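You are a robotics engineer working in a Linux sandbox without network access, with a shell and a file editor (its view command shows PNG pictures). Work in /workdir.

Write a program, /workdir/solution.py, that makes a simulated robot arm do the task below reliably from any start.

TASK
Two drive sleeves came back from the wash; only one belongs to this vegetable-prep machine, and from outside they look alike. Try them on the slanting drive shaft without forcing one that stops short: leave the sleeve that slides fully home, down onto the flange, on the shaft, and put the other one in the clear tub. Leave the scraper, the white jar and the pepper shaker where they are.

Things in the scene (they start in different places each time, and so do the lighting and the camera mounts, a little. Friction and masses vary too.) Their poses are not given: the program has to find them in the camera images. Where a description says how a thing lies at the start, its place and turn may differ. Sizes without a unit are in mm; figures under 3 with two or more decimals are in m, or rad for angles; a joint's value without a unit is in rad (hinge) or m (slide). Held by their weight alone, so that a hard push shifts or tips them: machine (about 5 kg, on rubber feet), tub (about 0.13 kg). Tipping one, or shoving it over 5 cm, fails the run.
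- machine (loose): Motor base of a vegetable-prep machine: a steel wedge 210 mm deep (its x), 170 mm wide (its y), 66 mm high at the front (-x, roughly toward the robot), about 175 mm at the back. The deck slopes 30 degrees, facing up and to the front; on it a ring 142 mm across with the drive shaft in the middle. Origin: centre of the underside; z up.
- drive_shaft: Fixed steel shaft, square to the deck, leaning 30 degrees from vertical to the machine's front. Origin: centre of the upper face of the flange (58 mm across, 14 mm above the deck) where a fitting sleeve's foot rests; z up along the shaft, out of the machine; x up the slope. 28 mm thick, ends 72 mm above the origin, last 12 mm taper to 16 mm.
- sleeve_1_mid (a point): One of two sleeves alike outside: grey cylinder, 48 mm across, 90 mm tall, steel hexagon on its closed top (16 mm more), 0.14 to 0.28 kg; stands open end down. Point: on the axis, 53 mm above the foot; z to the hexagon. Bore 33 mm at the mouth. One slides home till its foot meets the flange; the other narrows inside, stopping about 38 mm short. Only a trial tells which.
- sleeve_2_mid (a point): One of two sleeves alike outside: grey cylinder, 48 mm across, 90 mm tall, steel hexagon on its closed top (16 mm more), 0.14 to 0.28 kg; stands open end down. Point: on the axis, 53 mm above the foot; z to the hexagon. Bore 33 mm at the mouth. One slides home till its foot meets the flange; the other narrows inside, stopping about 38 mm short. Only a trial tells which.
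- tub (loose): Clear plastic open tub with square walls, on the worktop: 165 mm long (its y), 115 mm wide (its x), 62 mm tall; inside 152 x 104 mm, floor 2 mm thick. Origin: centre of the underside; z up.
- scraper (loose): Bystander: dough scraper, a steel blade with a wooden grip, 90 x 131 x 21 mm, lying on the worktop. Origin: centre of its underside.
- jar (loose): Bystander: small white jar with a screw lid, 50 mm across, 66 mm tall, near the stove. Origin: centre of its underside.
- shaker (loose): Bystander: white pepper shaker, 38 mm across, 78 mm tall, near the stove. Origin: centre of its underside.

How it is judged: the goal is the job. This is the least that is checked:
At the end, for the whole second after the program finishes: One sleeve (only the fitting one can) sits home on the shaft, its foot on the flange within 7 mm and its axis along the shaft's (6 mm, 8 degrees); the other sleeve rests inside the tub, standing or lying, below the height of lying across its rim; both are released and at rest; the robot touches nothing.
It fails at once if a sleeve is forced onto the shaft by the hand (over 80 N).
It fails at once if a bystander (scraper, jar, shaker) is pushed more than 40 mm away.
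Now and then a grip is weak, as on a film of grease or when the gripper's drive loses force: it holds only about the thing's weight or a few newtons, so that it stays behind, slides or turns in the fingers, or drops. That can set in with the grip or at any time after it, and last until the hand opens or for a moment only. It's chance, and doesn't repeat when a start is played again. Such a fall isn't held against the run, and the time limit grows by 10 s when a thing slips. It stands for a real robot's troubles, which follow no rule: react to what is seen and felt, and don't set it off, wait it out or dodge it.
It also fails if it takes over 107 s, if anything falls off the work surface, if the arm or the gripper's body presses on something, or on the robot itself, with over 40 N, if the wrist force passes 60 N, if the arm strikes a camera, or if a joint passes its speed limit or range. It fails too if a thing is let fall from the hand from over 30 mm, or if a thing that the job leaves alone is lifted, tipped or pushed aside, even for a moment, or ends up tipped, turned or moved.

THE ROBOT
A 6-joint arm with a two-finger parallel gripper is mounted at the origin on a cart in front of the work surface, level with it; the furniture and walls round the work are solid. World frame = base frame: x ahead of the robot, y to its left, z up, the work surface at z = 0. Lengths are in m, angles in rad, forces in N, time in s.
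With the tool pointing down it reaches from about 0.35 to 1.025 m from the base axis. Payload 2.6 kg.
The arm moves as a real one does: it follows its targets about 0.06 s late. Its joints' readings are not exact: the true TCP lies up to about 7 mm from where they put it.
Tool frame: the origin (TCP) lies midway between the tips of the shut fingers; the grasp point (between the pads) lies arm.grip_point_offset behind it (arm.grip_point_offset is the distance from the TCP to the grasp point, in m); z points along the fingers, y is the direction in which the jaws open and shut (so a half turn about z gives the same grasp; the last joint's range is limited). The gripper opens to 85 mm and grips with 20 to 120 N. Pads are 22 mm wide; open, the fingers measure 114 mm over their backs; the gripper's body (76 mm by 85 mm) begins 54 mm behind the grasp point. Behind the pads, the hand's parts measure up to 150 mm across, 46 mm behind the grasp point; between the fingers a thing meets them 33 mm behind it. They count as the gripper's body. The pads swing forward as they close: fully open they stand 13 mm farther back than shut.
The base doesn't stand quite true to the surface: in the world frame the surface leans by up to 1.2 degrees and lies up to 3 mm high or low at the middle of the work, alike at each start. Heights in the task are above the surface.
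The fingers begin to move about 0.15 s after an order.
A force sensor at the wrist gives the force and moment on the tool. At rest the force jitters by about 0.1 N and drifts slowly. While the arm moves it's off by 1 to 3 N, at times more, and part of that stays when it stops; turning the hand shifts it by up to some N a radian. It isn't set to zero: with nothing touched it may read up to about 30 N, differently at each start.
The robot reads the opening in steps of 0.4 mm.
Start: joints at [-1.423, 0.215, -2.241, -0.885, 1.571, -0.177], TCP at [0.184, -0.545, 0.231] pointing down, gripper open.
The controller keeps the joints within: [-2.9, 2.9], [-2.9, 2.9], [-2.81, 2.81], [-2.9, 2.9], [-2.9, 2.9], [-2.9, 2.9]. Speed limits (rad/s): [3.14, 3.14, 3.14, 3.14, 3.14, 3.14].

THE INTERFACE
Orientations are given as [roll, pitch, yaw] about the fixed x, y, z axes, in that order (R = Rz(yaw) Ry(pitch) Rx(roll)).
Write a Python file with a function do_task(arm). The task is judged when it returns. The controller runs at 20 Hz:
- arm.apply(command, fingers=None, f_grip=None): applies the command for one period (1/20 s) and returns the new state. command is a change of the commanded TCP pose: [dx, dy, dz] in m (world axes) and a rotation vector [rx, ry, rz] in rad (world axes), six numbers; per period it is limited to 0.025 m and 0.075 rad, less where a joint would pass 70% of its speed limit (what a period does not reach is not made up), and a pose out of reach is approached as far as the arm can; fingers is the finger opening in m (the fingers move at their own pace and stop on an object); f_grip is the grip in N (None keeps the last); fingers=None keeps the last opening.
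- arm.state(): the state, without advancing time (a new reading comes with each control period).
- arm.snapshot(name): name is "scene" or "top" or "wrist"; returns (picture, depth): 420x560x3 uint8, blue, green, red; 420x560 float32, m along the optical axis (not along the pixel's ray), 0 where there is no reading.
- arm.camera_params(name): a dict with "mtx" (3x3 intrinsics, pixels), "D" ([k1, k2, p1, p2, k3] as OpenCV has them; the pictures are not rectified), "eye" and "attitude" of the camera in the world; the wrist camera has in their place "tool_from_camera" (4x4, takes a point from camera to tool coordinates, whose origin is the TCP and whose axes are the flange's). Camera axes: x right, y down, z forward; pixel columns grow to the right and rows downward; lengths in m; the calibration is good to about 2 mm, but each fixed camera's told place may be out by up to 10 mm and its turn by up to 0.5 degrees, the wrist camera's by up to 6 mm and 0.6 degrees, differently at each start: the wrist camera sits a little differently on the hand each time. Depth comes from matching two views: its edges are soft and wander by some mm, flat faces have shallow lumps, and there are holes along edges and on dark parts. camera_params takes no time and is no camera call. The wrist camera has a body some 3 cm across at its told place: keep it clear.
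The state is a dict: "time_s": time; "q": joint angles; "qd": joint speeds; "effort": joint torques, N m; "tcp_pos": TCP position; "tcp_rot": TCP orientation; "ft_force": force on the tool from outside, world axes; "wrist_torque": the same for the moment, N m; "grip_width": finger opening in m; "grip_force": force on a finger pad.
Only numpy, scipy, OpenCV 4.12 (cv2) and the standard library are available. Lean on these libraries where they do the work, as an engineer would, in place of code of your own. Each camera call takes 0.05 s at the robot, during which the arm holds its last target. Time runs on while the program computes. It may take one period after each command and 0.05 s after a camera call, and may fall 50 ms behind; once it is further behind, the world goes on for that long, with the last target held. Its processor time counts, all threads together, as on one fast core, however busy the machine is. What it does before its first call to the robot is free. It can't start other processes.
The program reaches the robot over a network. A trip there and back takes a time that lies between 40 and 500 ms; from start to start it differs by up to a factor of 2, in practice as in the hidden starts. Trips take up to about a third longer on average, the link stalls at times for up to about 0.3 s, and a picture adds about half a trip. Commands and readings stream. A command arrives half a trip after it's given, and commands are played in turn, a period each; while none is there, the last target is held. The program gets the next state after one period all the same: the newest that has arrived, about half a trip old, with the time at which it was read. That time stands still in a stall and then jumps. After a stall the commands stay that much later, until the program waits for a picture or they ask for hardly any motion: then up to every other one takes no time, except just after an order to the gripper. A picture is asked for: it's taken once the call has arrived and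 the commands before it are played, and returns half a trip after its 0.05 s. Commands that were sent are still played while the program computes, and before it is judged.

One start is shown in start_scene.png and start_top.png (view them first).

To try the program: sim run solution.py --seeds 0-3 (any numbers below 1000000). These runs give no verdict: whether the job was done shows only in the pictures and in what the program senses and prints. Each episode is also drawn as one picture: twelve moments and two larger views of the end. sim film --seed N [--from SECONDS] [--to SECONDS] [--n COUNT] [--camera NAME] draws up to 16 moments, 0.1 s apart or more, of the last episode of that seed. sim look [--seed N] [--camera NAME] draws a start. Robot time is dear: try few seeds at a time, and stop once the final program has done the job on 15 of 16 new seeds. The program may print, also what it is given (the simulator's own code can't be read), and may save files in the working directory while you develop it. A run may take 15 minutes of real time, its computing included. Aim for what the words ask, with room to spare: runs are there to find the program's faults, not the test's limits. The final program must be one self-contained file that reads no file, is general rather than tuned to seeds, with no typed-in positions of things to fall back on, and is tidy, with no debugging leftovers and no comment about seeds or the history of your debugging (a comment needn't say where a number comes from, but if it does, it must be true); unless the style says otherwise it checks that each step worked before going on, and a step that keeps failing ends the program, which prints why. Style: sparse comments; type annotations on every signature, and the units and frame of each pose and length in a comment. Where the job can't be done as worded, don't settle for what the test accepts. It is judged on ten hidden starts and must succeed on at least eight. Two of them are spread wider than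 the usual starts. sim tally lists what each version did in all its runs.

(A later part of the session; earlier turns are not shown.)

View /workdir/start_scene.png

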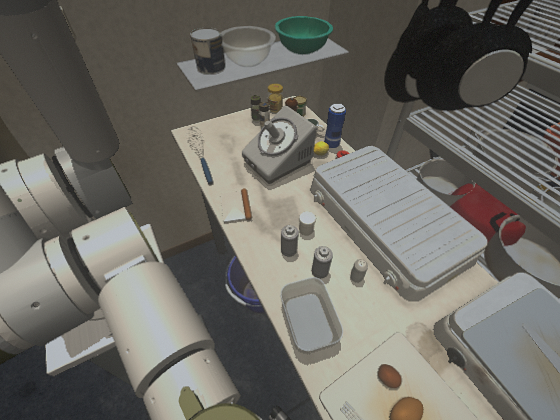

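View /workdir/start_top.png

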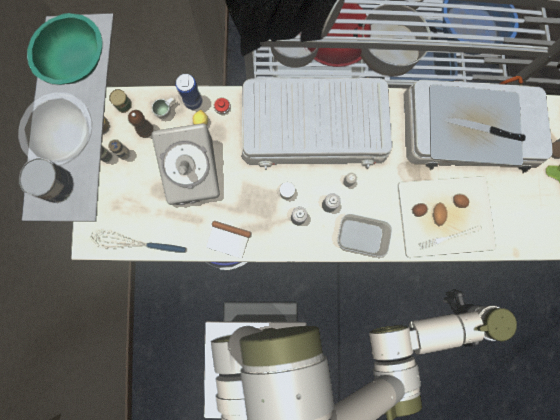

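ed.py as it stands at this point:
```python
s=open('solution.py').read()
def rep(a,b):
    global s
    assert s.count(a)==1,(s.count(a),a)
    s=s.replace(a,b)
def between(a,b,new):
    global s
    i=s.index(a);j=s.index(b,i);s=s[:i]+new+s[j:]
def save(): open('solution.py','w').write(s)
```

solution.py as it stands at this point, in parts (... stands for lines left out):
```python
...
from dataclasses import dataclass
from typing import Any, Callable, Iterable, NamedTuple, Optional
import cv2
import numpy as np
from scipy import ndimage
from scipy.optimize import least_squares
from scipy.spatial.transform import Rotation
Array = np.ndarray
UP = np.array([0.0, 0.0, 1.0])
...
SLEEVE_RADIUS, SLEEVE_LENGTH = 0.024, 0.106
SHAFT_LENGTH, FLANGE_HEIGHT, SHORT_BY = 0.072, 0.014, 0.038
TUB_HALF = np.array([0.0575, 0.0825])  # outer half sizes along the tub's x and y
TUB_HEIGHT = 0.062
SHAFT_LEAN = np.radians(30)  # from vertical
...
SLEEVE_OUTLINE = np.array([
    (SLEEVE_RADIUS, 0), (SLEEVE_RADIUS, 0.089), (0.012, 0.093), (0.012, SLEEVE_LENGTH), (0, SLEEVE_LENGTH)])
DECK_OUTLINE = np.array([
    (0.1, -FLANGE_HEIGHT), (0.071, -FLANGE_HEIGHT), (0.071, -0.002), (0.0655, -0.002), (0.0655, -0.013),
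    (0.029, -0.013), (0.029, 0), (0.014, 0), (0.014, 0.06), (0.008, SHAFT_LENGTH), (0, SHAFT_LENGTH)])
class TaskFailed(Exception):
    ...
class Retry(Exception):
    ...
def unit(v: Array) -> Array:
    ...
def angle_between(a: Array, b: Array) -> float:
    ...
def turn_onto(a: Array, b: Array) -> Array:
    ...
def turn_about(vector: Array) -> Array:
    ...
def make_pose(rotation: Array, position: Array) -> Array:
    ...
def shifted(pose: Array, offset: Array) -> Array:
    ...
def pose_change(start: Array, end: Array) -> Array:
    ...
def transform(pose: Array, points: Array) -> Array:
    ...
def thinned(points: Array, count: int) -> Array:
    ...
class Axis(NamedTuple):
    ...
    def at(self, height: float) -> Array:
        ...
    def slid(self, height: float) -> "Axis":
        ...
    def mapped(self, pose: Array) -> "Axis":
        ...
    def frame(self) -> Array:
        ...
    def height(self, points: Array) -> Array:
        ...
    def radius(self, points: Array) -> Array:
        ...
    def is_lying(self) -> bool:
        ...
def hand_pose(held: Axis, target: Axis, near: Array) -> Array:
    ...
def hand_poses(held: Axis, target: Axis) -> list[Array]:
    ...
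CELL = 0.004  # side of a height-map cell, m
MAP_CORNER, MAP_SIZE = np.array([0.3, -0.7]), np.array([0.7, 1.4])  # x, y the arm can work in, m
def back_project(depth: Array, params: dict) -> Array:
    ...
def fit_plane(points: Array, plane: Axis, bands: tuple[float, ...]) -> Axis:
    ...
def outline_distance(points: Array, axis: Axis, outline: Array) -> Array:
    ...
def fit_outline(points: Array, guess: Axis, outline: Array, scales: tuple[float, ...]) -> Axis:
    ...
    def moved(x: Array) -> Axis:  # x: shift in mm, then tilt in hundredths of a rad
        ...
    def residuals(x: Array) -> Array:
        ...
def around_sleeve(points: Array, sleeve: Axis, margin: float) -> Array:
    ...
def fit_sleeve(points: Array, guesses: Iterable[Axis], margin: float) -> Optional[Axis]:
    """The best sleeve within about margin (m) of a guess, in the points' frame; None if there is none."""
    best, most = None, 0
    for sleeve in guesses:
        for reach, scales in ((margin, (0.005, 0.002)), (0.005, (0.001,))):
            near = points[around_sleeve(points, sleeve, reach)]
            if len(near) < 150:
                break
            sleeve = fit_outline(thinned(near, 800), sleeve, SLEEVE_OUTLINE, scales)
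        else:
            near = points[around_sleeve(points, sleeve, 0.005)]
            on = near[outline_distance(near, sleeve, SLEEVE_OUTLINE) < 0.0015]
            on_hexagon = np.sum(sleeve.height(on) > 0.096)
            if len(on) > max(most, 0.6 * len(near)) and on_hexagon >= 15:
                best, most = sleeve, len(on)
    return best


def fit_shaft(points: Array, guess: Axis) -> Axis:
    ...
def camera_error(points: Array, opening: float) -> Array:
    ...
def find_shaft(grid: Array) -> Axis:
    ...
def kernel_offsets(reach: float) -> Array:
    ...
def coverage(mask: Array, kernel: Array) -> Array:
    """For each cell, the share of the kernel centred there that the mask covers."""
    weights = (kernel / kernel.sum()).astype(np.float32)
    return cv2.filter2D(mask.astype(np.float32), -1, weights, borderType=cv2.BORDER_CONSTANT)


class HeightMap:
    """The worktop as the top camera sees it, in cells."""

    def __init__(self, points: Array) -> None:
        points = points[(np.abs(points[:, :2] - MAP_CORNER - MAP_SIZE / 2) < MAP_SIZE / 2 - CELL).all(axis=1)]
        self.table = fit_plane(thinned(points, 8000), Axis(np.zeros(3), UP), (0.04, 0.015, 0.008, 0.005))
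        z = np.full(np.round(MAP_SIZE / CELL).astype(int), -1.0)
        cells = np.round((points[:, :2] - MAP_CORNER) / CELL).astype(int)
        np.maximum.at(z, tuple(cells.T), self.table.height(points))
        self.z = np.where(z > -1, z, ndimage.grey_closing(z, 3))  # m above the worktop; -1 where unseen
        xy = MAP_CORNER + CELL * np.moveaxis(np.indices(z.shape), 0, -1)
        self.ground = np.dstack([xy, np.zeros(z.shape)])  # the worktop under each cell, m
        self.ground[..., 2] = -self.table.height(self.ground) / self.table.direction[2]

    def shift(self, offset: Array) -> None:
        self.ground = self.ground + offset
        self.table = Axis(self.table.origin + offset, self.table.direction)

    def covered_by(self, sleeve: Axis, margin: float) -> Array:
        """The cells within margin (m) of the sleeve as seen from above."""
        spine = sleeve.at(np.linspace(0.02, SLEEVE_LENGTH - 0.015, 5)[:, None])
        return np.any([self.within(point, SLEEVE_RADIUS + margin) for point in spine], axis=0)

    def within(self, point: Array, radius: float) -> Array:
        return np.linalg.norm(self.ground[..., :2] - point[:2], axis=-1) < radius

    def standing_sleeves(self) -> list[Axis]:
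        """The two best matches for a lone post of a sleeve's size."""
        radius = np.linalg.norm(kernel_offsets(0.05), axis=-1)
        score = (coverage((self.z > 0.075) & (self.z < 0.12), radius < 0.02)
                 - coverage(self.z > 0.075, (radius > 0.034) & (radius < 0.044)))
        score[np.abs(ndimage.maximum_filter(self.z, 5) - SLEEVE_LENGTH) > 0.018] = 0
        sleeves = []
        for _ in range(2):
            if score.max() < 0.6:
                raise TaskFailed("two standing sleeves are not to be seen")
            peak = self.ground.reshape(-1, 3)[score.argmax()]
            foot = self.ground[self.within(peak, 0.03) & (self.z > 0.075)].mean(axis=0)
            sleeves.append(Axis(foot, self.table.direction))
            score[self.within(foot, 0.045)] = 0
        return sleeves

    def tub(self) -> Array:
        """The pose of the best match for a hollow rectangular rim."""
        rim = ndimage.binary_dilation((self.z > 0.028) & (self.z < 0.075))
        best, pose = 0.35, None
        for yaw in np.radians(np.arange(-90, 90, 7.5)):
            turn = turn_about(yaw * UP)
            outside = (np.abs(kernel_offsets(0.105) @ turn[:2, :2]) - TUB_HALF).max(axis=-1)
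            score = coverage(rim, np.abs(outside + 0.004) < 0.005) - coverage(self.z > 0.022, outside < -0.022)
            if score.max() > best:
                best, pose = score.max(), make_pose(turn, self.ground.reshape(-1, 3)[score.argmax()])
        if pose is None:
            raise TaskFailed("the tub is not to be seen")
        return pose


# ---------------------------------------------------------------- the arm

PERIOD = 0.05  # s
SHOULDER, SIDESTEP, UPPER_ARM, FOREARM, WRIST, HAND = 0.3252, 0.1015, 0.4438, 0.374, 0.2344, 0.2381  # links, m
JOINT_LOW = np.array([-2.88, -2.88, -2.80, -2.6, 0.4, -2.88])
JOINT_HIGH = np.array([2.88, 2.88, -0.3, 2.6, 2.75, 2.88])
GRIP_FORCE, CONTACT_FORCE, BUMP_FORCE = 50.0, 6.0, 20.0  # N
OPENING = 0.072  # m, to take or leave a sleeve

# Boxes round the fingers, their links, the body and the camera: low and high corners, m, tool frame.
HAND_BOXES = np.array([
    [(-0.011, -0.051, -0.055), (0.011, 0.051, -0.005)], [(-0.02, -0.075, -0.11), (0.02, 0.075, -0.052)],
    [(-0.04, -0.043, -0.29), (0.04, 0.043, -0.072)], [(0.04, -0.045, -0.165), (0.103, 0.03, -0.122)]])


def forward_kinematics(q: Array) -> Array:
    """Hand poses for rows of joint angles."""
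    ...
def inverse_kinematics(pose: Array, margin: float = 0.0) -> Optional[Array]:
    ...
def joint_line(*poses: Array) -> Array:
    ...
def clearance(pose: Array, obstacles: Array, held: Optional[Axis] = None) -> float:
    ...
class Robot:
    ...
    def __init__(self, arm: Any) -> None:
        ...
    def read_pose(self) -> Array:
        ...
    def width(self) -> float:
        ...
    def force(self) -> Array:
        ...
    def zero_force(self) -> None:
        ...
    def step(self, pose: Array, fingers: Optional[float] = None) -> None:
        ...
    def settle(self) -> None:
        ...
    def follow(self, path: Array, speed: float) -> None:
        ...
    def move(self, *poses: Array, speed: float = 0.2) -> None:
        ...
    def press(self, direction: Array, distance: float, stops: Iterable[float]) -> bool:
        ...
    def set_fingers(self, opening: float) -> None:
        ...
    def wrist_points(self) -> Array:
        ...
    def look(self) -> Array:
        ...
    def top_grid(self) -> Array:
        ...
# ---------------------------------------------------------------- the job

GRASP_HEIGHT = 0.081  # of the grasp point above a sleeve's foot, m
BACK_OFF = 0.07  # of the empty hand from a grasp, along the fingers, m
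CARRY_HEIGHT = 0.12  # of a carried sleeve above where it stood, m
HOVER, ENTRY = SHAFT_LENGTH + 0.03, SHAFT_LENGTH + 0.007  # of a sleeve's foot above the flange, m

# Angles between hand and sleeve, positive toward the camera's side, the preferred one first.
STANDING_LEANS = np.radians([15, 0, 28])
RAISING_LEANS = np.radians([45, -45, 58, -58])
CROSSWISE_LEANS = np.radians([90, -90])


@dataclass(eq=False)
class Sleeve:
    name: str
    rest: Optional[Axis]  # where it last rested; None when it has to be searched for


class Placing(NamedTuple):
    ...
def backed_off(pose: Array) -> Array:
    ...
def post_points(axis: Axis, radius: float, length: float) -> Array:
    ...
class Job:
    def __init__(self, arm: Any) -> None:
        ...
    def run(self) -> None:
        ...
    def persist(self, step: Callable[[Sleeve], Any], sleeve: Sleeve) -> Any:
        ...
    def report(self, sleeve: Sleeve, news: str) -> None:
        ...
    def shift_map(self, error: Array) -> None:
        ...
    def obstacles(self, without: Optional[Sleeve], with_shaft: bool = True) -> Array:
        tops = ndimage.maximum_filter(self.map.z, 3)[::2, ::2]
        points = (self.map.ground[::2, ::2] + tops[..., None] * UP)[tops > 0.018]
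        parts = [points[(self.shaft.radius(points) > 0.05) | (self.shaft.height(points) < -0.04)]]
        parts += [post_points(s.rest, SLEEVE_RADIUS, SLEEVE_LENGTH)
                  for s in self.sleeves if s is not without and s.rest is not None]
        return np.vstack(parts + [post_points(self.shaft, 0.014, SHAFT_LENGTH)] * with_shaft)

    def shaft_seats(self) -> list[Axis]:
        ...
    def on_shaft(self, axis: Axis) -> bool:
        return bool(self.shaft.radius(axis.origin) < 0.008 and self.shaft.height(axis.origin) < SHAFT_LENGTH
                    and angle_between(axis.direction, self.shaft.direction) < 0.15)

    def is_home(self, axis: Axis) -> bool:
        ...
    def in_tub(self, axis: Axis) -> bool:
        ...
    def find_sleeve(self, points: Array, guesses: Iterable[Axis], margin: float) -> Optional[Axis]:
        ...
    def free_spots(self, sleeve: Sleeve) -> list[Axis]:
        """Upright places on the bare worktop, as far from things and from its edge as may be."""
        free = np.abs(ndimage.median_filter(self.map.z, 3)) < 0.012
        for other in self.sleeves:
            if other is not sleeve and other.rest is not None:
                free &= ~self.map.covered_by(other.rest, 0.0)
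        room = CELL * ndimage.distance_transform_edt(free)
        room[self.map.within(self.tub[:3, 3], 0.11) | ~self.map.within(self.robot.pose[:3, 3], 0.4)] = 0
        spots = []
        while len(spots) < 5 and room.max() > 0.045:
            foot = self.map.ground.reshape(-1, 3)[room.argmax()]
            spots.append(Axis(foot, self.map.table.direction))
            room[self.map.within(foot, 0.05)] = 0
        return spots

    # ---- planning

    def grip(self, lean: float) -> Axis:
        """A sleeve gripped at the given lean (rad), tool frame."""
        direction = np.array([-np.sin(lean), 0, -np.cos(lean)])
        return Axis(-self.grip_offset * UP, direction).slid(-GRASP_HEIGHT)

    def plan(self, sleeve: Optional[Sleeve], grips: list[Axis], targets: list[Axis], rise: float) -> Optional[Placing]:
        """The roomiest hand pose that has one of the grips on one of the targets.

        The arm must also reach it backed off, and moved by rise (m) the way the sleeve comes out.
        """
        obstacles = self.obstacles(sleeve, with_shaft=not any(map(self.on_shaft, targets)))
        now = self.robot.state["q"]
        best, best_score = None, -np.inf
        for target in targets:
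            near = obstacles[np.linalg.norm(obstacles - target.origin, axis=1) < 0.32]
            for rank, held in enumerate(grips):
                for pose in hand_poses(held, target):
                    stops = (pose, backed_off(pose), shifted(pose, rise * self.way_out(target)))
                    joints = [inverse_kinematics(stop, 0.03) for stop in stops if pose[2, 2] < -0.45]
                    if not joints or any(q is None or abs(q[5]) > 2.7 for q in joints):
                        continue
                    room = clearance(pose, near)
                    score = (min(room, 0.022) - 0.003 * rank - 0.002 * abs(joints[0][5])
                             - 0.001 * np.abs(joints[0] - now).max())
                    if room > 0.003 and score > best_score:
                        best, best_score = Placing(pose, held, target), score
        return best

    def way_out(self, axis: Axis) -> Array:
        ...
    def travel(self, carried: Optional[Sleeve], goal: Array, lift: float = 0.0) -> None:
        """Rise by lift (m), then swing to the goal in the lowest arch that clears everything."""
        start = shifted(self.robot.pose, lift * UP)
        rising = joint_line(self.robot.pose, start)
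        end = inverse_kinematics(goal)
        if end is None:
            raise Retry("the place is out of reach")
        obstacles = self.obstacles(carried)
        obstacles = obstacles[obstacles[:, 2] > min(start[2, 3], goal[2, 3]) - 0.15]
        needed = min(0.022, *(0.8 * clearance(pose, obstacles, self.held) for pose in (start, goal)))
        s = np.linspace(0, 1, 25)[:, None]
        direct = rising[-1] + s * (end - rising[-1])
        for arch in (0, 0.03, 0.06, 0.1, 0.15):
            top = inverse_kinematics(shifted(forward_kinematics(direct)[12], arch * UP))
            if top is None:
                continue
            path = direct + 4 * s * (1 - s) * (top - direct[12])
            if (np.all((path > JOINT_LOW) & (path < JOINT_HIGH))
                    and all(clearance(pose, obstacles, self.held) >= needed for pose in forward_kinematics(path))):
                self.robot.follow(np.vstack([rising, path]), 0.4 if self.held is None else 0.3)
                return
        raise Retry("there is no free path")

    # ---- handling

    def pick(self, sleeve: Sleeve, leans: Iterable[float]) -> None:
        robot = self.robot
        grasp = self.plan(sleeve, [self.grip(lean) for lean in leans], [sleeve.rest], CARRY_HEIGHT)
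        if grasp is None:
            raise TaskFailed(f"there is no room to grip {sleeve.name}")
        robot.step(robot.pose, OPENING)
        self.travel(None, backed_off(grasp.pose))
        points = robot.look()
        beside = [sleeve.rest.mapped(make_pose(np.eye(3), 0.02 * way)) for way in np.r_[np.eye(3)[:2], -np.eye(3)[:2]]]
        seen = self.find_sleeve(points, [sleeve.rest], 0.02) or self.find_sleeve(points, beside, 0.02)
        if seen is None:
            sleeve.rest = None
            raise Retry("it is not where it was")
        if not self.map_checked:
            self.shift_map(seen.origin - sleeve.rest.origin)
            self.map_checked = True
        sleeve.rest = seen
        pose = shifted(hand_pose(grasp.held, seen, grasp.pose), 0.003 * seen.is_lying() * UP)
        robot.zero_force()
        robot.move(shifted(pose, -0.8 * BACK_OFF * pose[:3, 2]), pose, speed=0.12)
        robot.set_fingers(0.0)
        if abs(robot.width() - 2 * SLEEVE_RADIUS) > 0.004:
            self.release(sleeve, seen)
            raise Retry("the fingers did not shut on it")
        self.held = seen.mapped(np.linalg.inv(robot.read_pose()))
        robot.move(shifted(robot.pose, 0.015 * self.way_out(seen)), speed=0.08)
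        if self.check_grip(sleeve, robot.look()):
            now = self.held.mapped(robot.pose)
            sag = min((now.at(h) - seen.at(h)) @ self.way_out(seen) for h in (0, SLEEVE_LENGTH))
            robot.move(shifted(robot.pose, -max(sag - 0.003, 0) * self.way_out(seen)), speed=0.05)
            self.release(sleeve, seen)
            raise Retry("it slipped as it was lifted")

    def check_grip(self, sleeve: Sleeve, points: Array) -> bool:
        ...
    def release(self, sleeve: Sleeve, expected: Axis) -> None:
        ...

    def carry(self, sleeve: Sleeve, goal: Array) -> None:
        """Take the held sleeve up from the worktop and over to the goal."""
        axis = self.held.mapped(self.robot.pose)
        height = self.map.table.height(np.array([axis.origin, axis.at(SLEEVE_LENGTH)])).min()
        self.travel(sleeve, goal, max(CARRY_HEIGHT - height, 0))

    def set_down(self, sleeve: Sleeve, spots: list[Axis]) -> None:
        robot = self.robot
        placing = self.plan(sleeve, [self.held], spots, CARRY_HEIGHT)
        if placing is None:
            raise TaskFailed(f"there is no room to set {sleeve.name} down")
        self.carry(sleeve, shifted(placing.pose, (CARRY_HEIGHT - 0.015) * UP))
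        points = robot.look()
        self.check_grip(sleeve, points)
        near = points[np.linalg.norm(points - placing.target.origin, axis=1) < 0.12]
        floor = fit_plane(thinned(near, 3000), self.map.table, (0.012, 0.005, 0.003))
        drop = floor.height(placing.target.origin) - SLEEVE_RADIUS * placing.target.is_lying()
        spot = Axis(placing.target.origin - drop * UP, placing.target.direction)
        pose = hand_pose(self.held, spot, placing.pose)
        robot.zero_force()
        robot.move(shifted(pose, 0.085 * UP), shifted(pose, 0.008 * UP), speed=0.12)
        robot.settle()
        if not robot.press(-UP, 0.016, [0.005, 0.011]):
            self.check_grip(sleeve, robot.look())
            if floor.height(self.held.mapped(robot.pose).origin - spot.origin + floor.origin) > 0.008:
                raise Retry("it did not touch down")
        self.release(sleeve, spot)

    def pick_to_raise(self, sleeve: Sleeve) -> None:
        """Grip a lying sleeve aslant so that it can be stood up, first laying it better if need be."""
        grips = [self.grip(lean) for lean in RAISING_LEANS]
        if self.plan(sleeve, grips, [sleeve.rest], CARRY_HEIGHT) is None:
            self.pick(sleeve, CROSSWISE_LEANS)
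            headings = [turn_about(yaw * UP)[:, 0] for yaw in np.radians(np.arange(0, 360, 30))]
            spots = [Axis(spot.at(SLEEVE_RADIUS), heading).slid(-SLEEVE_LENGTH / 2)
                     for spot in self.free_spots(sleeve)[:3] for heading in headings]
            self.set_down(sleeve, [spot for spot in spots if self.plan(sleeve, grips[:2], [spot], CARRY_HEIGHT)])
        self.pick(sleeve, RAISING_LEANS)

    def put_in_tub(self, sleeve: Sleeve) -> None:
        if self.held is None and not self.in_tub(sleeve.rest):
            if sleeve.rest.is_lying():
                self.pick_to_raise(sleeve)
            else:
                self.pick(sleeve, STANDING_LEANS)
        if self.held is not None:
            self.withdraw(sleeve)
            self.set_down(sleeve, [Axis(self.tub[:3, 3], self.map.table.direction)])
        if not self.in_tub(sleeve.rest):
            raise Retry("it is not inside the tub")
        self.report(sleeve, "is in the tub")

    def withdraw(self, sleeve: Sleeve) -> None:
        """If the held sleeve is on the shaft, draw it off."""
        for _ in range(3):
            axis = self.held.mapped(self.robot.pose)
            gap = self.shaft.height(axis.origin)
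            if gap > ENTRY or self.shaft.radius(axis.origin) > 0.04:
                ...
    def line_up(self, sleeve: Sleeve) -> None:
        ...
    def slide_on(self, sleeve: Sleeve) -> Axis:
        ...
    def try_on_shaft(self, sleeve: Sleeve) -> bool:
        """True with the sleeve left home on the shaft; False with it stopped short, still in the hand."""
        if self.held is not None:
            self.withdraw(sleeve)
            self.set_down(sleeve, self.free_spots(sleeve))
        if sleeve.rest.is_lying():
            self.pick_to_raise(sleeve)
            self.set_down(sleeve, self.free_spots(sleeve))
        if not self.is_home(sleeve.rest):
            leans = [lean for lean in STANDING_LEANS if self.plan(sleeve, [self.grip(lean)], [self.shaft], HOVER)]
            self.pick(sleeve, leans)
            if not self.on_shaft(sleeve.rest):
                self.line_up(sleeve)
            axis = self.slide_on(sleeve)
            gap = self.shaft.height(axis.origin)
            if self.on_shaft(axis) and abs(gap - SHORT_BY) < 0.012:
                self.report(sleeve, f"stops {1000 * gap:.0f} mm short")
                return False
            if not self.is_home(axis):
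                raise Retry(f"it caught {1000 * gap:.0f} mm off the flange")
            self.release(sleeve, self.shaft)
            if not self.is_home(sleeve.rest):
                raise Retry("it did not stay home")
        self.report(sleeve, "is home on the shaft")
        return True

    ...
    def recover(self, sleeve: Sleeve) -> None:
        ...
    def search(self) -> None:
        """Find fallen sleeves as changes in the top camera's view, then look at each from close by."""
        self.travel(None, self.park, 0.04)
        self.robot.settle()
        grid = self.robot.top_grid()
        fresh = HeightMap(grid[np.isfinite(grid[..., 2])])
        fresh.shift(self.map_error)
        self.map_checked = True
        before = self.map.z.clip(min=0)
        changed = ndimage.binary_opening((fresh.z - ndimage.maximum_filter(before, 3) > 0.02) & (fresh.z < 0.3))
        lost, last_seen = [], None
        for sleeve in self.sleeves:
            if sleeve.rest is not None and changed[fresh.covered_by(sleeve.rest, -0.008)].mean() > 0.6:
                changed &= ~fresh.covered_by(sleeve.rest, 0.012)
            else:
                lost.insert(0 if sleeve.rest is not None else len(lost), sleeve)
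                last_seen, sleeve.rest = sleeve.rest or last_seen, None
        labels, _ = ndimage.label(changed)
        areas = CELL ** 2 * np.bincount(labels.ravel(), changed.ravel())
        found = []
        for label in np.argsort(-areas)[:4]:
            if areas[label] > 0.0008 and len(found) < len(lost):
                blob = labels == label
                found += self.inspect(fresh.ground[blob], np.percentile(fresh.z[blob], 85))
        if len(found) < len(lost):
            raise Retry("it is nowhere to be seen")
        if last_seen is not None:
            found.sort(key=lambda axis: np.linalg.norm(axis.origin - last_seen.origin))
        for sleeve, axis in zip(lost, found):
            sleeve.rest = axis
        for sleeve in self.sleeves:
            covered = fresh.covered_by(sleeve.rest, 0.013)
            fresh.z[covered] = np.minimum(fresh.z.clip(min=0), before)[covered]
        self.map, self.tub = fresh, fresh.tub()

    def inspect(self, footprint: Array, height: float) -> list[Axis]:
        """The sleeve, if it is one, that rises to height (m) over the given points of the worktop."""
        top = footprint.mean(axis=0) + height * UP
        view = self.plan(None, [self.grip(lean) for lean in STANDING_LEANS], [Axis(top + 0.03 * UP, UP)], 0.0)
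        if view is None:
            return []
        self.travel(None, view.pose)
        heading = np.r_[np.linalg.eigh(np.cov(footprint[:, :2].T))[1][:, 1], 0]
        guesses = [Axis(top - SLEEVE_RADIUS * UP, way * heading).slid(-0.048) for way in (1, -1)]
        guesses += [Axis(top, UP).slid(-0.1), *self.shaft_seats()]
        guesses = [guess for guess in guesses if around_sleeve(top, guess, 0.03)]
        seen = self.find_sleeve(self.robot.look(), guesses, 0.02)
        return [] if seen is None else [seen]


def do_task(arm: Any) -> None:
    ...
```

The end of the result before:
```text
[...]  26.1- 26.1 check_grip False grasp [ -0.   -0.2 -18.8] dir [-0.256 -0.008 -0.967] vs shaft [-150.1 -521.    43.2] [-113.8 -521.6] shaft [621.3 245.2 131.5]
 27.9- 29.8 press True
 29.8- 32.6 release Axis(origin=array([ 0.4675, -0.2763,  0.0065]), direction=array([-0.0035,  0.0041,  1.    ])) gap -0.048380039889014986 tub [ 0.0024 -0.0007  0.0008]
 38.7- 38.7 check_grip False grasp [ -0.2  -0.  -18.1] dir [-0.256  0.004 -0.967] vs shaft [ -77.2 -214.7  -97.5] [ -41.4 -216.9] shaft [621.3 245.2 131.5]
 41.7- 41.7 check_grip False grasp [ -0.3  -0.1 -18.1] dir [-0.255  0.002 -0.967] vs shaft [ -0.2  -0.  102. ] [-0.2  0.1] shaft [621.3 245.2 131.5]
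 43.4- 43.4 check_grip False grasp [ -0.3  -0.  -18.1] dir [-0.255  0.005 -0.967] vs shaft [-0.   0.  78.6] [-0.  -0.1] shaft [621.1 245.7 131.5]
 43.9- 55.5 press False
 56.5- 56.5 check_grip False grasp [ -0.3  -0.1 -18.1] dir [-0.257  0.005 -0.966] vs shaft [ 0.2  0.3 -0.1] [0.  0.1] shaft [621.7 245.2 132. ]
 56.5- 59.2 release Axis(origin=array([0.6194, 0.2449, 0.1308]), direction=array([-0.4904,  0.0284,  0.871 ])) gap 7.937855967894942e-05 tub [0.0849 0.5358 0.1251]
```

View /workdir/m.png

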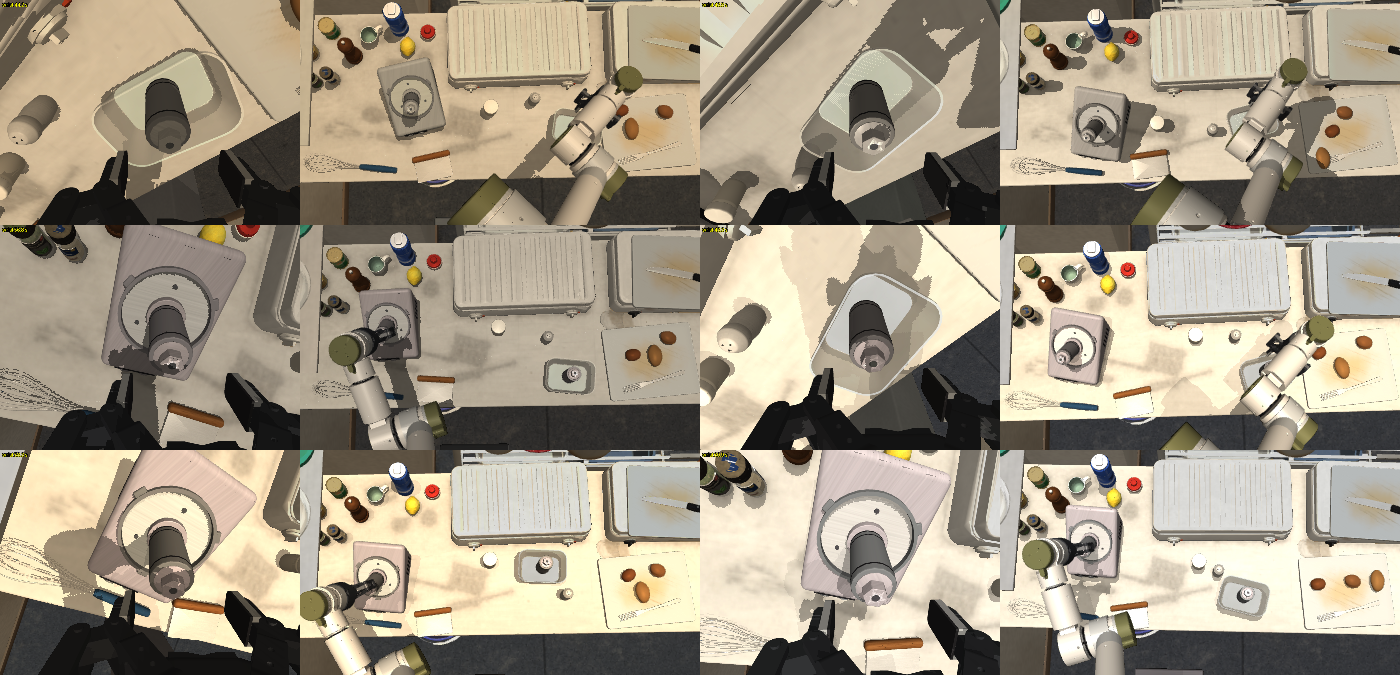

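```bash
cd /workdir; cat > inj.tpl <<'E'

MODE,DELAY="@M",@D
_st=dict(at=None)
def _trig(cls,name,cond=lambda *a:True):
    f=getattr(cls,name)
    def g(self,*a,**k):
        if _st["at"] is None and cond(self,*a): _st["at"]=len(REC.log)+DELAY
        return f(self,*a,**k)
    setattr(cls,name,g)
_trig(Job,MODE)
_ap=Rec.apply
def _apply(s,c,f=None,g=None):
    if _st["at"] is not None:
        k=len(s.log)-_st["at"]
        if k==0: f=0.058; print("INJECT",s.a.state()["time_s"])
        if k==9: f=0.0
    return _ap(s,c,f,g)
Rec.apply=_apply
E
cat > inj.sh <<'E'
sed "s/@M/$1/;s/@D/$2/" inj.tpl > inj_x.py; python3 mk.py inj_x.py; mv dev.py inj_$1_$2.py; sim run inj_$1_$2.py --seeds $3
E
bash inj.sh line_up 14 7-9
```

```text
seed 7: ran (22.34 s, 0.69 s of it while the program computed)
  peaks (forces smoothed over 0.04 s; joint_speed as a share of its limit): {'wrist_N': 7.18, 'joint_speed': 0.27}
  printed:
    INJECT 8.225
    11.8 s: sleeve 1 gives trouble: it slipped out of the hand
    Stopped: there is no room to grip sleeve 1
    log 8
seed 8: ran (28.98 s, 0.88 s of it while the program computed)
  peaks (forces smoothed over 0.04 s; joint_speed as a share of its limit): {'wrist_N': 9.4, 'joint_speed': 0.3}
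  printed:
    INJECT 8.4
    11.4 s: sleeve 1 gives trouble: it slipped out of the hand
    20.4 s: sleeve 1 gives trouble: it is nowhere to be seen
    Stopped: there is no room to grip sleeve 1
    log 9
seed 9: ran (20.29 s, 0.63 s of it while the program computed)
  peaks (forces smoothed over 0.04 s; joint_speed as a share of its limit): {'wrist_N': 6.39, 'joint_speed': 0.27}
  printed:
    INJECT 7.7083
    10.4 s: sleeve 2 gives trouble: it slipped out of the hand
    Stopped: there is no room to grip sleeve 2
    log 7
seed 7 drawn, picture: /workdir/pics/film_17_7.png
seed 8 drawn, picture: /workdir/pics/film_17_8.png
seed 9 drawn, picture: /workdir/pics/film_17_9.png
3 run
```

```bash
cd /workdir; python3 -c "
import cv2,numpy as np
cv2.imwrite('m.png',np.vstack([cv2.imread(f'pics/film_17_{s}.png')[675:] for s in (7,8,9)]))"
```

View /workdir/m.png

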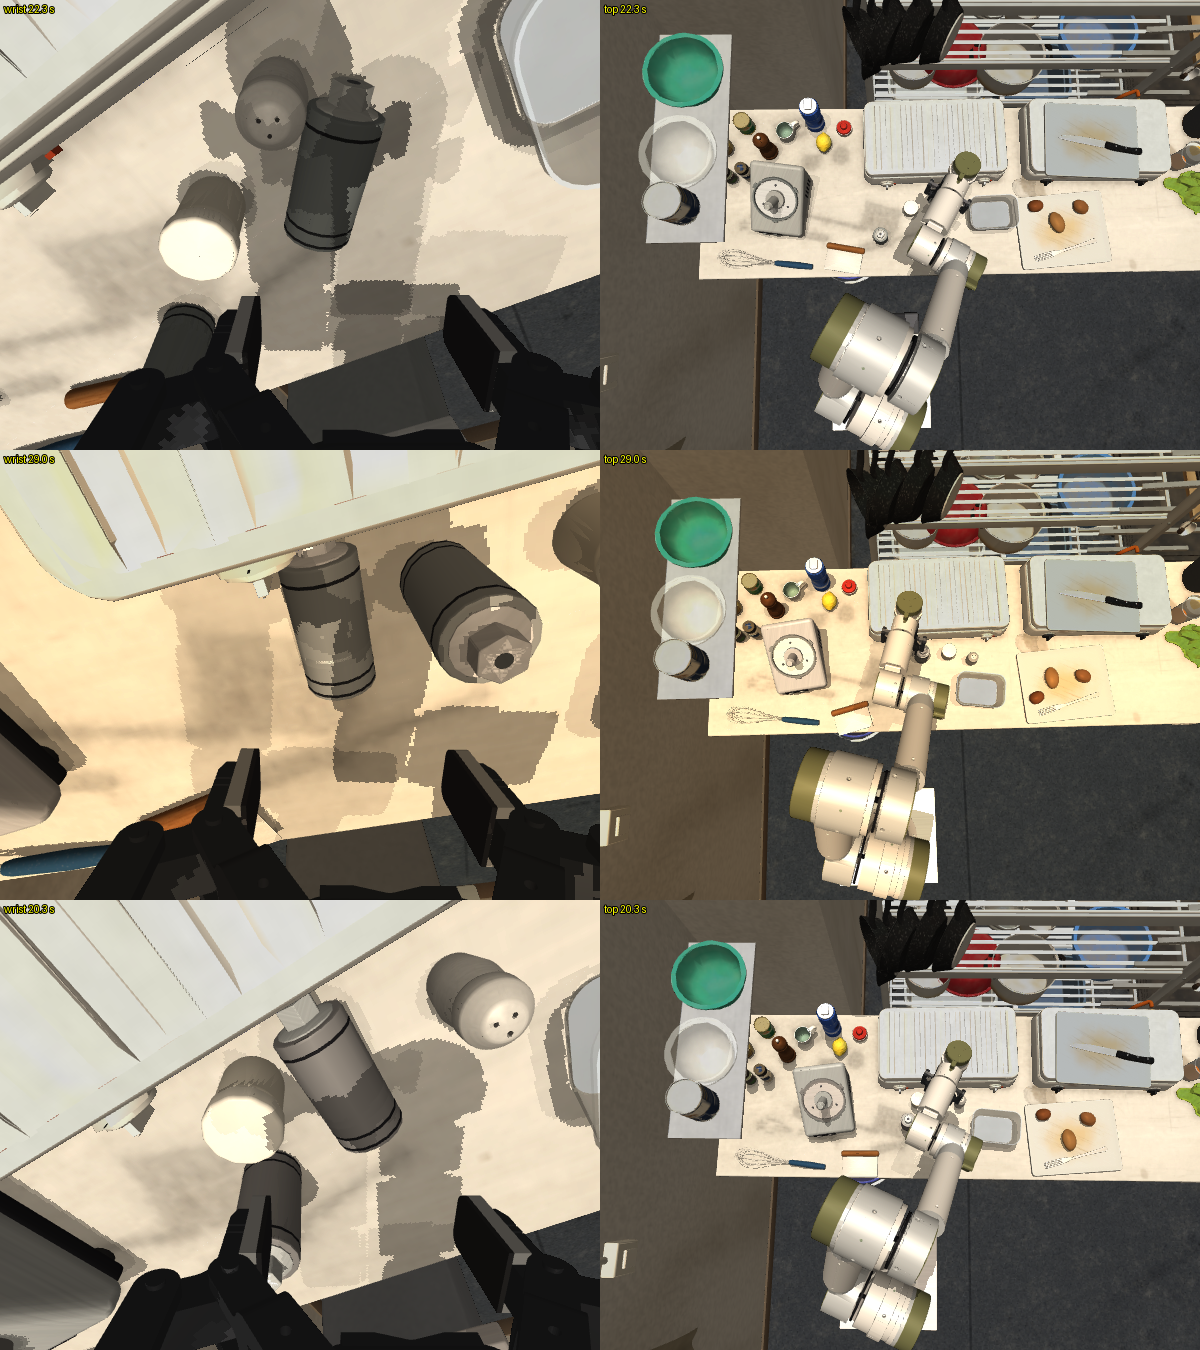

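```bash
cd /workdir; cat > tr.py <<'E'
import pickle,sys,numpy as np
np.set_printoptions(suppress=True,precision=3,linewidth=200)
d=pickle.load(open(f'logs/r{sys.argv[1]}.pkl','rb'))
for c,f,s in d['log'][::int(sys.argv[4]) if len(sys.argv)>4 else 1]:
    if float(sys.argv[2])<s['time_s']<float(sys.argv[3]): print(f"{s['time_s']:.2f}",s['tcp_pos'],s['ft_force'].round(1),s['wrist_torque'],f"{s['grip_width']*1e3:.1f} {s['grip_force']:.1f}",f)
E
python3 tr.py 4 33.5 39.6 2
```

```text
33.56 [ 0.549 -0.164  0.088] [ 5.5 -0.8  1.4] [-0.066 -0.291  0.013] 72.1 0.0 None
33.67 [ 0.546 -0.163  0.077] [ 5.7  0.3 -0.6] [-0.079 -0.285  0.025] 72.1 0.0 None
33.78 [ 0.544 -0.162  0.07 ] [5.6 0.3 0.1] [-0.063 -0.285  0.023] 72.1 0.0 0.0
33.88 [ 0.543 -0.162  0.067] [ 4.9  0.5 -0. ] [-0.06  -0.285  0.025] 72.1 0.0 0.0
33.98 [ 0.543 -0.161  0.066] [5.4 0.1 0.5] [-0.07  -0.292  0.013] 72.1 0.0 0.0
34.09 [ 0.543 -0.161  0.066] [ 5.5 -0.   0.4] [-0.069 -0.292  0.019] 71.4 0.0 0.0
34.19 [ 0.543 -0.161  0.066] [5.5 0.1 0.4] [-0.066 -0.289  0.017] 57.8 0.0 0.0
34.28 [ 0.544 -0.161  0.067] [ 5.7 -0.3 -1.3] [-0.152 -0.443  0.026] 46.7 51.5 0.0
34.38 [ 0.544 -0.161  0.066] [5.3 0.1 3.8] [ 0.025 -0.226  0.015] 46.7 52.0 0.0
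34.48 [ 0.543 -0.161  0.066] [5.  0.5 2.4] [ 0.073 -0.168  0.029] 46.4 50.7 0.0
34.58 [ 0.543 -0.161  0.066] [5.1 0.5 1.8] [ 0.097 -0.192  0.024] 46.4 50.9 None
34.67 [ 0.543 -0.161  0.066] [5.6 0.2 2.1] [ 0.053 -0.284  0.028] 46.4 51.0 None
34.77 [ 0.543 -0.161  0.066] [5.9 0.1 2.1] [ 0.042 -0.308  0.01 ] 46.4 51.0 None
34.89 [ 0.543 -0.161  0.066] [5.9 0.2 2.3] [ 0.039 -0.301  0.019] 46.4 51.0 None
34.97 [ 0.543 -0.161  0.066] [ 6.5 -0.2 -0.6] [-0.101 -0.457  0.019] 46.4 51.2 None
35.08 [ 0.541 -0.16   0.069] [ 4.8  0.5 -2.8] [-0.079 -0.4    0.013] 46.4 51.5 None
35.16 [ 0.541 -0.16   0.073] [ 4.9 -0.4 -1.9] [-0.138 -0.401  0.024] 46.4 51.5 None
35.24 [ 0.541 -0.16   0.076] [ 5.2  0.  -2.6] [-0.09  -0.404  0.013] 46.4 51.5 None
35.36 [ 0.541 -0.16   0.079] [ 5.6  0.2 -1.8] [-0.092 -0.375  0.012] 46.4 51.5 None
35.48 [ 0.542 -0.161  0.081] [ 5.4 -0.4 -1.5] [-0.13  -0.413  0.026] 46.4 51.5 None
35.54 [ 0.542 -0.161  0.081] [ 4.9  0.2 -2.1] [-0.103 -0.383  0.017] 46.4 51.5 None
35.68 [ 0.543 -0.161  0.081] [ 5.5 -0.1 -1.9] [-0.113 -0.387  0.022] 46.4 51.5 None
36.12 [ 0.543 -0.161  0.081] [ 5.3 -0.  -2. ] [-0.109 -0.387  0.02 ] 46.4 51.4 None
36.23 [ 0.543 -0.161  0.081] [ 5.3 -0.1 -2. ] [-0.11  -0.382  0.027] 46.4 51.4 None
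36.32 [ 0.543 -0.161  0.081] [ 5.3 -0.1 -2.1] [-0.115 -0.389  0.014] 46.4 51.4 None
36.43 [ 0.542 -0.161  0.082] [ 4.5 -0.  -3.4] [-0.116 -0.403  0.019] 46.4 51.5 None
36.52 [ 0.542 -0.16   0.09 ] [ 5.4 -0.3 -3.3] [-0.103 -0.405  0.018] 46.4 51.5 None
36.62 [ 0.543 -0.161  0.104] [ 3.9  0.6 -2.2] [-0.125 -0.429  0.013] 46.4 51.5 None
36.71 [ 0.546 -0.162  0.121] [ 8.4 -0.1  0.5] [-0.105 -0.665 -0.004] 46.4 51.3 None
36.83 [ 0.543 -0.16   0.146] [ 3.3 -0.5 -3. ] [-0.181 -0.342  0.048] 46.4 51.5 None
36.92 [ 0.548 -0.156  0.171] [ 5.  -2.  -0.5] [-0.224 -0.393  0.04 ] 46.0 51.3 None
36.95 [ 0.549 -0.152  0.18 ] [ 5.9 -1.3 -1.1] [-0.191 -0.361  0.053] 46.0 51.4 None
36.95 [ 0.549 -0.152  0.18 ] [ 5.9 -1.3 -1.1] [-0.191 -0.361  0.053] 46.0 51.4 None
37.23 [ 0.563 -0.114  0.224] [6.7 1.7 1.2] [ 0.118 -0.457 -0.019] 46.0 51.4 None
37.28 [ 0.559 -0.116  0.22 ] [ 2.7 -6.7 -5.5] [-0.667 -0.097  0.148] 46.0 51.5 None
37.41 [ 0.568 -0.085  0.236] [ 7.   2.1 -0.2] [ 0.167 -0.317 -0.016] 46.0 51.4 None
37.52 [ 0.574 -0.056  0.25 ] [ 6.2 -0.1 -0.6] [ 0.039 -0.251  0.014] 46.0 51.4 None
37.62 [ 0.578 -0.026  0.262] [ 6.5 -0.6 -2. ] [ 0.04  -0.214  0.02 ] 46.0 51.4 None
37.73 [0.581 0.005 0.272] [ 6.4 -0.2 -1.5] [ 0.092 -0.165  0.016] 46.0 51.4 None
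37.81 [0.582 0.027 0.277] [ 5.6  0.1 -0.7] [ 0.1   -0.118  0.016] 46.0 51.4 None
37.91 [0.581 0.057 0.283] [ 6.7  0.4 -2. ] [ 0.125 -0.084  0.013] 46.0 51.4 None
38.02 [0.579 0.091 0.286] [ 6.5 -1.  -0.8] [ 0.136 -0.029  0.006] 46.0 51.4 None
38.13 [0.574 0.123 0.288] [ 5.7  0.2 -3.2] [0.141 0.052 0.005] 46.0 51.4 None
38.22 [0.569 0.148 0.291] [ 5.7 -0.4 -1.1] [ 0.129  0.099 -0.   ] 46.0 51.4 None
38.33 [0.561 0.179 0.29 ] [ 5.   0.7 -1.7] [0.132 0.163 0.007] 46.0 51.4 None
38.42 [0.551 0.204 0.286] [ 4.7  1.7 -2.6] [0.209 0.239 0.015] 46.0 51.4 None
38.52 [0.54  0.227 0.282] [ 5.  -0.2 -1.3] [0.18  0.305 0.011] 46.0 51.4 None
38.62 [0.533 0.241 0.28 ] [ 4.6 -0.  -1. ] [0.167 0.326 0.016] 46.0 51.4 None
38.72 [0.528 0.25  0.278] [ 5.   0.7 -2.1] [0.15  0.359 0.002] 46.0 51.4 None
38.83 [0.526 0.253 0.277] [ 4.3  0.2 -2.2] [0.125 0.367 0.009] 46.0 51.4 None
38.92 [0.526 0.252 0.276] [ 4.7 -0.3 -2. ] [ 0.082  0.304 -0.   ] 46.0 51.4 None
39.36 [0.525 0.253 0.274] [ 5.3  0.1 -1.7] [ 0.083  0.312 -0.004] 46.0 51.4 None
39.44 [0.525 0.253 0.274] [ 5.4 -0.1 -1.7] [ 0.093  0.308 -0.002] 46.0 51.4 None
39.56 [0.525 0.253 0.274] [ 5.2  0.1 -1.7] [0.088 0.303 0.003] 46.0 51.4 None
```

```bash
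cd /workdir; cat > e3.py <<'E'
from ed import *
rep('''            on_hexagon = np.sum(sleeve.height(on) > 0.096)
            if len(on) > max(most, 0.6 * len(near)) and on_hexagon >= 15:
''','''            body_seen = np.sum(sleeve.radius(on) > 0.02) >= 60
            hexagon_seen = np.sum(sleeve.height(on) > 0.096) >= 15
            if len(on) > max(most, 0.6 * len(near)) and body_seen and (hexagon_seen or sleeve.is_lying()):
''')
rep("a guess, in the points' frame; None","a guess; None")
rep("OPENING = 0.072","OPENING = 0.064")
rep("[(-0.011, -0.051, -0.055), (0.011, 0.051, -0.005)], [(-0.02, -0.075, -0.11), (0.02, 0.075, -0.052)]",
    "[(-0.011, -0.047, -0.055), (0.011, 0.047, -0.004)], [(-0.02, -0.072, -0.11), (0.02, 0.072, -0.05)]")
rep('''    def covered_by(self''','''    def refine(self, points: Array) -> None:
        """Take the heights from a close view wherever it has several points to a cell."""
        cells = np.round((points[:, :2] - self.ground[0, 0, :2]) / CELL).astype(int)
        inside = ((cells >= 0) & (cells < self.z.shape)).all(axis=1)
        z, count = np.full(self.z.shape, -1.0), np.zeros(self.z.shape)
        np.maximum.at(z, tuple(cells[inside].T), self.table.height(points[inside]))
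        np.add.at(count, tuple(cells[inside].T), 1)
        self.z = np.where(count >= 5, z, self.z)

    def covered_by(self''')
rep('''        tops = ndimage.maximum_filter(self.map.z, 3)[::2, ::2]
        points = (self.map.ground[::2, ::2] + tops[..., None] * UP)[tops > 0.018]
''','''        points = (self.map.ground + self.map.z[..., None] * UP)[self.map.z > 0.015]
''')
rep("obstacles = obstacles[obstacles[:, 2] > min(start[2, 3], goal[2, 3]) - 0.15]","obstacles = obstacles[obstacles[:, 2] > min(start[2, 3], goal[2, 3]) - 0.13][::3]")
rep("np.linalg.norm(obstacles - target.origin, axis=1) < 0.32]","np.linalg.norm(obstacles - target.origin, axis=1) < 0.4]")
rep("room = clearance(pose, near)","room = clearance(pose, near, self.held if target.is_lying() else None)")
rep("score = (min(room, 0.022) - 0.003 * rank","score = (min(room, 0.026) - 0.008 * rank / len(grips)")
rep("room > 0.003 and","room > 0.004 and")
rep("self.shaft.radius(axis.origin) < 0.008 and self.shaft.height(axis.origin) < SHAFT_LENGTH","self.shaft.radius(axis.origin) < 0.008 and -0.005 < self.shaft.height(axis.origin) < SHAFT_LENGTH")
between("# Angles between hand","@dataclass",'''# Grips as (angle between hand and sleeve in degrees, positive toward the camera's side;
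# height of the grasp point above the sleeve's foot in m), the preferred ones first.
STANDING_GRIPS = [(lean, GRASP_HEIGHT) for lean in (15, 0, 28)]
RAISING_GRIPS = [(lean, GRASP_HEIGHT) for lean in (45, -45, 58, -58)]
CROSSWISE_GRIPS = [(side * lean, height) for side in (-1, 1) for lean, height in (
    (90, 0.05), (90, 0.075), (90, 0.03), (90, 0.013), (112, 0.014), (132, 0.015))]


''')
between("    def grip(self","    def plan(",'''    def grips(self, kinds: Iterable[tuple[float, float]]) -> list[Axis]:
        """The sleeve in the tool frame for each grip, given as (degrees, m)."""
        return [Axis(-self.grip_offset * UP, turn_about([0, np.radians(lean), 0]) @ -UP).slid(-height)
                for lean, height in kinds]

''')
rep("def pick(self, sleeve: Sleeve, leans: Iterable[float])","def pick(self, sleeve: Sleeve, grips: list[Axis])")
rep("[self.grip(lean) for lean in leans], [sleeve.rest]","grips, [sleeve.rest]")
rep('''        robot.set_fingers(0.0)
        if abs''','''        self.take_hold(sleeve)

    def take_hold(self, sleeve: Sleeve) -> None:
        """Shut the fingers, lift a little and see that the sleeve has come along."""
        robot, seen = self.robot, sleeve.rest
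        robot.set_fingers(0.0)
        if abs''')
rep('''    def set_down(self, sleeve: Sleeve, spots: list[Axis]) -> None:
''','''    def set_down(self, sleeve: Sleeve, spots: list[Axis]) -> None:
        self.release(sleeve, self.lower_onto(sleeve, spots))

    def lower_onto(self, sleeve: Sleeve, spots: list[Axis]) -> Axis:
        """Lower the held sleeve until it touches down on the roomiest of the spots; that spot."""
''')
rep("        self.release(sleeve, spot)\n","        return spot\n")
between("    def pick_to_raise","    def put_in_tub",'''    def pick_to_raise(self, sleeve: Sleeve) -> None:
        """Grip a lying sleeve aslant, so that it can be stood up.

        Where there is no room for that, move it to an open place and change the grip there
        with the fingers astride it, as it would otherwise roll away.
        """
        if self.plan(sleeve, self.grips(RAISING_GRIPS), [sleeve.rest], CARRY_HEIGHT):
            self.pick(sleeve, self.grips(RAISING_GRIPS))
            return
        self.pick(sleeve, self.grips(CROSSWISE_GRIPS))
        side = -np.sign(self.held.direction[0])
        height = self.held.height(-self.grip_offset * UP)
        changes = self.grips([(90 * side, height), (90 * side, GRASP_HEIGHT), (45 * side, GRASP_HEIGHT)])
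        headings = [turn_about(yaw * UP)[:, 0] for yaw in np.radians(np.arange(0, 360, 30))]
        spots = [Axis(spot.at(SLEEVE_RADIUS), heading).slid(-SLEEVE_LENGTH / 2)
                 for spot in self.free_spots(sleeve) for heading in headings]
        spots = [spot for spot in spots if all(self.plan(sleeve, [grip], [spot], CARRY_HEIGHT) for grip in changes[::-1])]
        sleeve.rest = self.lower_onto(sleeve, spots)
        self.robot.set_fingers(OPENING)
        self.held = None
        poses = [shifted(hand_pose(grip, sleeve.rest, self.robot.pose), 0.003 * UP) for grip in changes]
        self.robot.move(*poses, speed=0.1)
        self.take_hold(sleeve)

''')
rep("self.pick(sleeve, STANDING_LEANS)","self.pick(sleeve, self.grips(STANDING_GRIPS))")
rep('''            leans = [lean for lean in STANDING_LEANS if self.plan(sleeve, [self.grip(lean)], [self.shaft], HOVER)]
            self.pick(sleeve, leans)
''','''            grips = self.grips(STANDING_GRIPS)
            self.pick(sleeve, [grip for grip in grips if self.plan(sleeve, [grip], [self.shaft], HOVER)])
''')
rep("[self.grip(lean) for lean in STANDING_LEANS], [Axis(top + 0.03 * UP, UP)]","self.grips(STANDING_GRIPS), [Axis(top + 0.04 * UP, UP)]")
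rep('''found += self.inspect(fresh.ground[blob], np.percentile(fresh.z[blob], 85))''','''found += self.inspect(fresh, labels == label)''')
rep('''                blob = labels == label
''','')
rep('''    def inspect(self, footprint: Array, height: float) -> list[Axis]:
        """The sleeve, if it is one, that rises to height (m) over the given points of the worktop."""
        top = footprint.mean(axis=0) + height * UP
''','''    def inspect(self, heights: HeightMap, blob: Array) -> list[Axis]:
        """The sleeve, if it is one, on the given cells; the look also sharpens the height map."""
        footprint = heights.ground[blob]
        top = footprint.mean(axis=0) + np.percentile(heights.z[blob], 85) * UP
''')
rep('''        seen = self.find_sleeve(self.robot.look(), guesses, 0.02)
        return''','''        points = self.robot.look()
        heights.refine(points[np.linalg.norm(points - top, axis=1) < 0.15])
        seen = self.find_sleeve(points, guesses, 0.02)
        return''')
rep('''            covered = fresh.covered_by(sleeve.rest, 0.013)
            fresh.z[covered] = np.minimum(fresh.z.clip(min=0), before)[covered]
''','''            covered = fresh.covered_by(sleeve.rest, 0.013) & (fresh.z - before > 0.01)
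            covered &= around_sleeve(fresh.ground + fresh.z[..., None] * UP, sleeve.rest, 0.013)
            fresh.z[covered] = np.minimum(before[covered], self.map.table.height(sleeve.rest.origin))
''')
save()
E
python3 e3.py; grep -n "self.grip(\|LEANS" solution.py; bash inj.sh line_up 14 7-9
```

```text
seed 7: ran (22.33 s, 0.74 s of it while the program computed)
  peaks (forces smoothed over 0.04 s; joint_speed as a share of its limit): {'wrist_N': 5.88, 'joint_speed': 0.27}
  printed:
    INJECT 8.2417
    11.8 s: sleeve 1 gives trouble: it slipped out of the hand
    Stopped: there is no room to grip sleeve 1
    log 12
seed 8: ran (22.02 s, 0.75 s of it while the program computed)
  peaks (forces smoothed over 0.04 s; joint_speed as a share of its limit): {'wrist_N': 9.42, 'joint_speed': 0.3}
  printed:
    INJECT 8.4
    11.4 s: sleeve 1 gives trouble: it slipped out of the hand
    Stopped: there is no room to grip sleeve 1
    log 11
seed 9: ran (20.19 s, 0.78 s of it while the program computed)
  peaks (forces smoothed over 0.04 s; joint_speed as a share of its limit): {'wrist_N': 7.3, 'joint_speed': 0.27}
  printed:
    INJECT 7.7583
    10.4 s: sleeve 2 gives trouble: it slipped out of the hand
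    Stopped: there is no room to grip sleeve 2
    log 10
seed 7 drawn, picture: /workdir/pics/film_20_7.png
seed 8 drawn, picture: /workdir/pics/film_20_8.png
seed 9 drawn, picture: /workdir/pics/film_20_9.png
3 run
```

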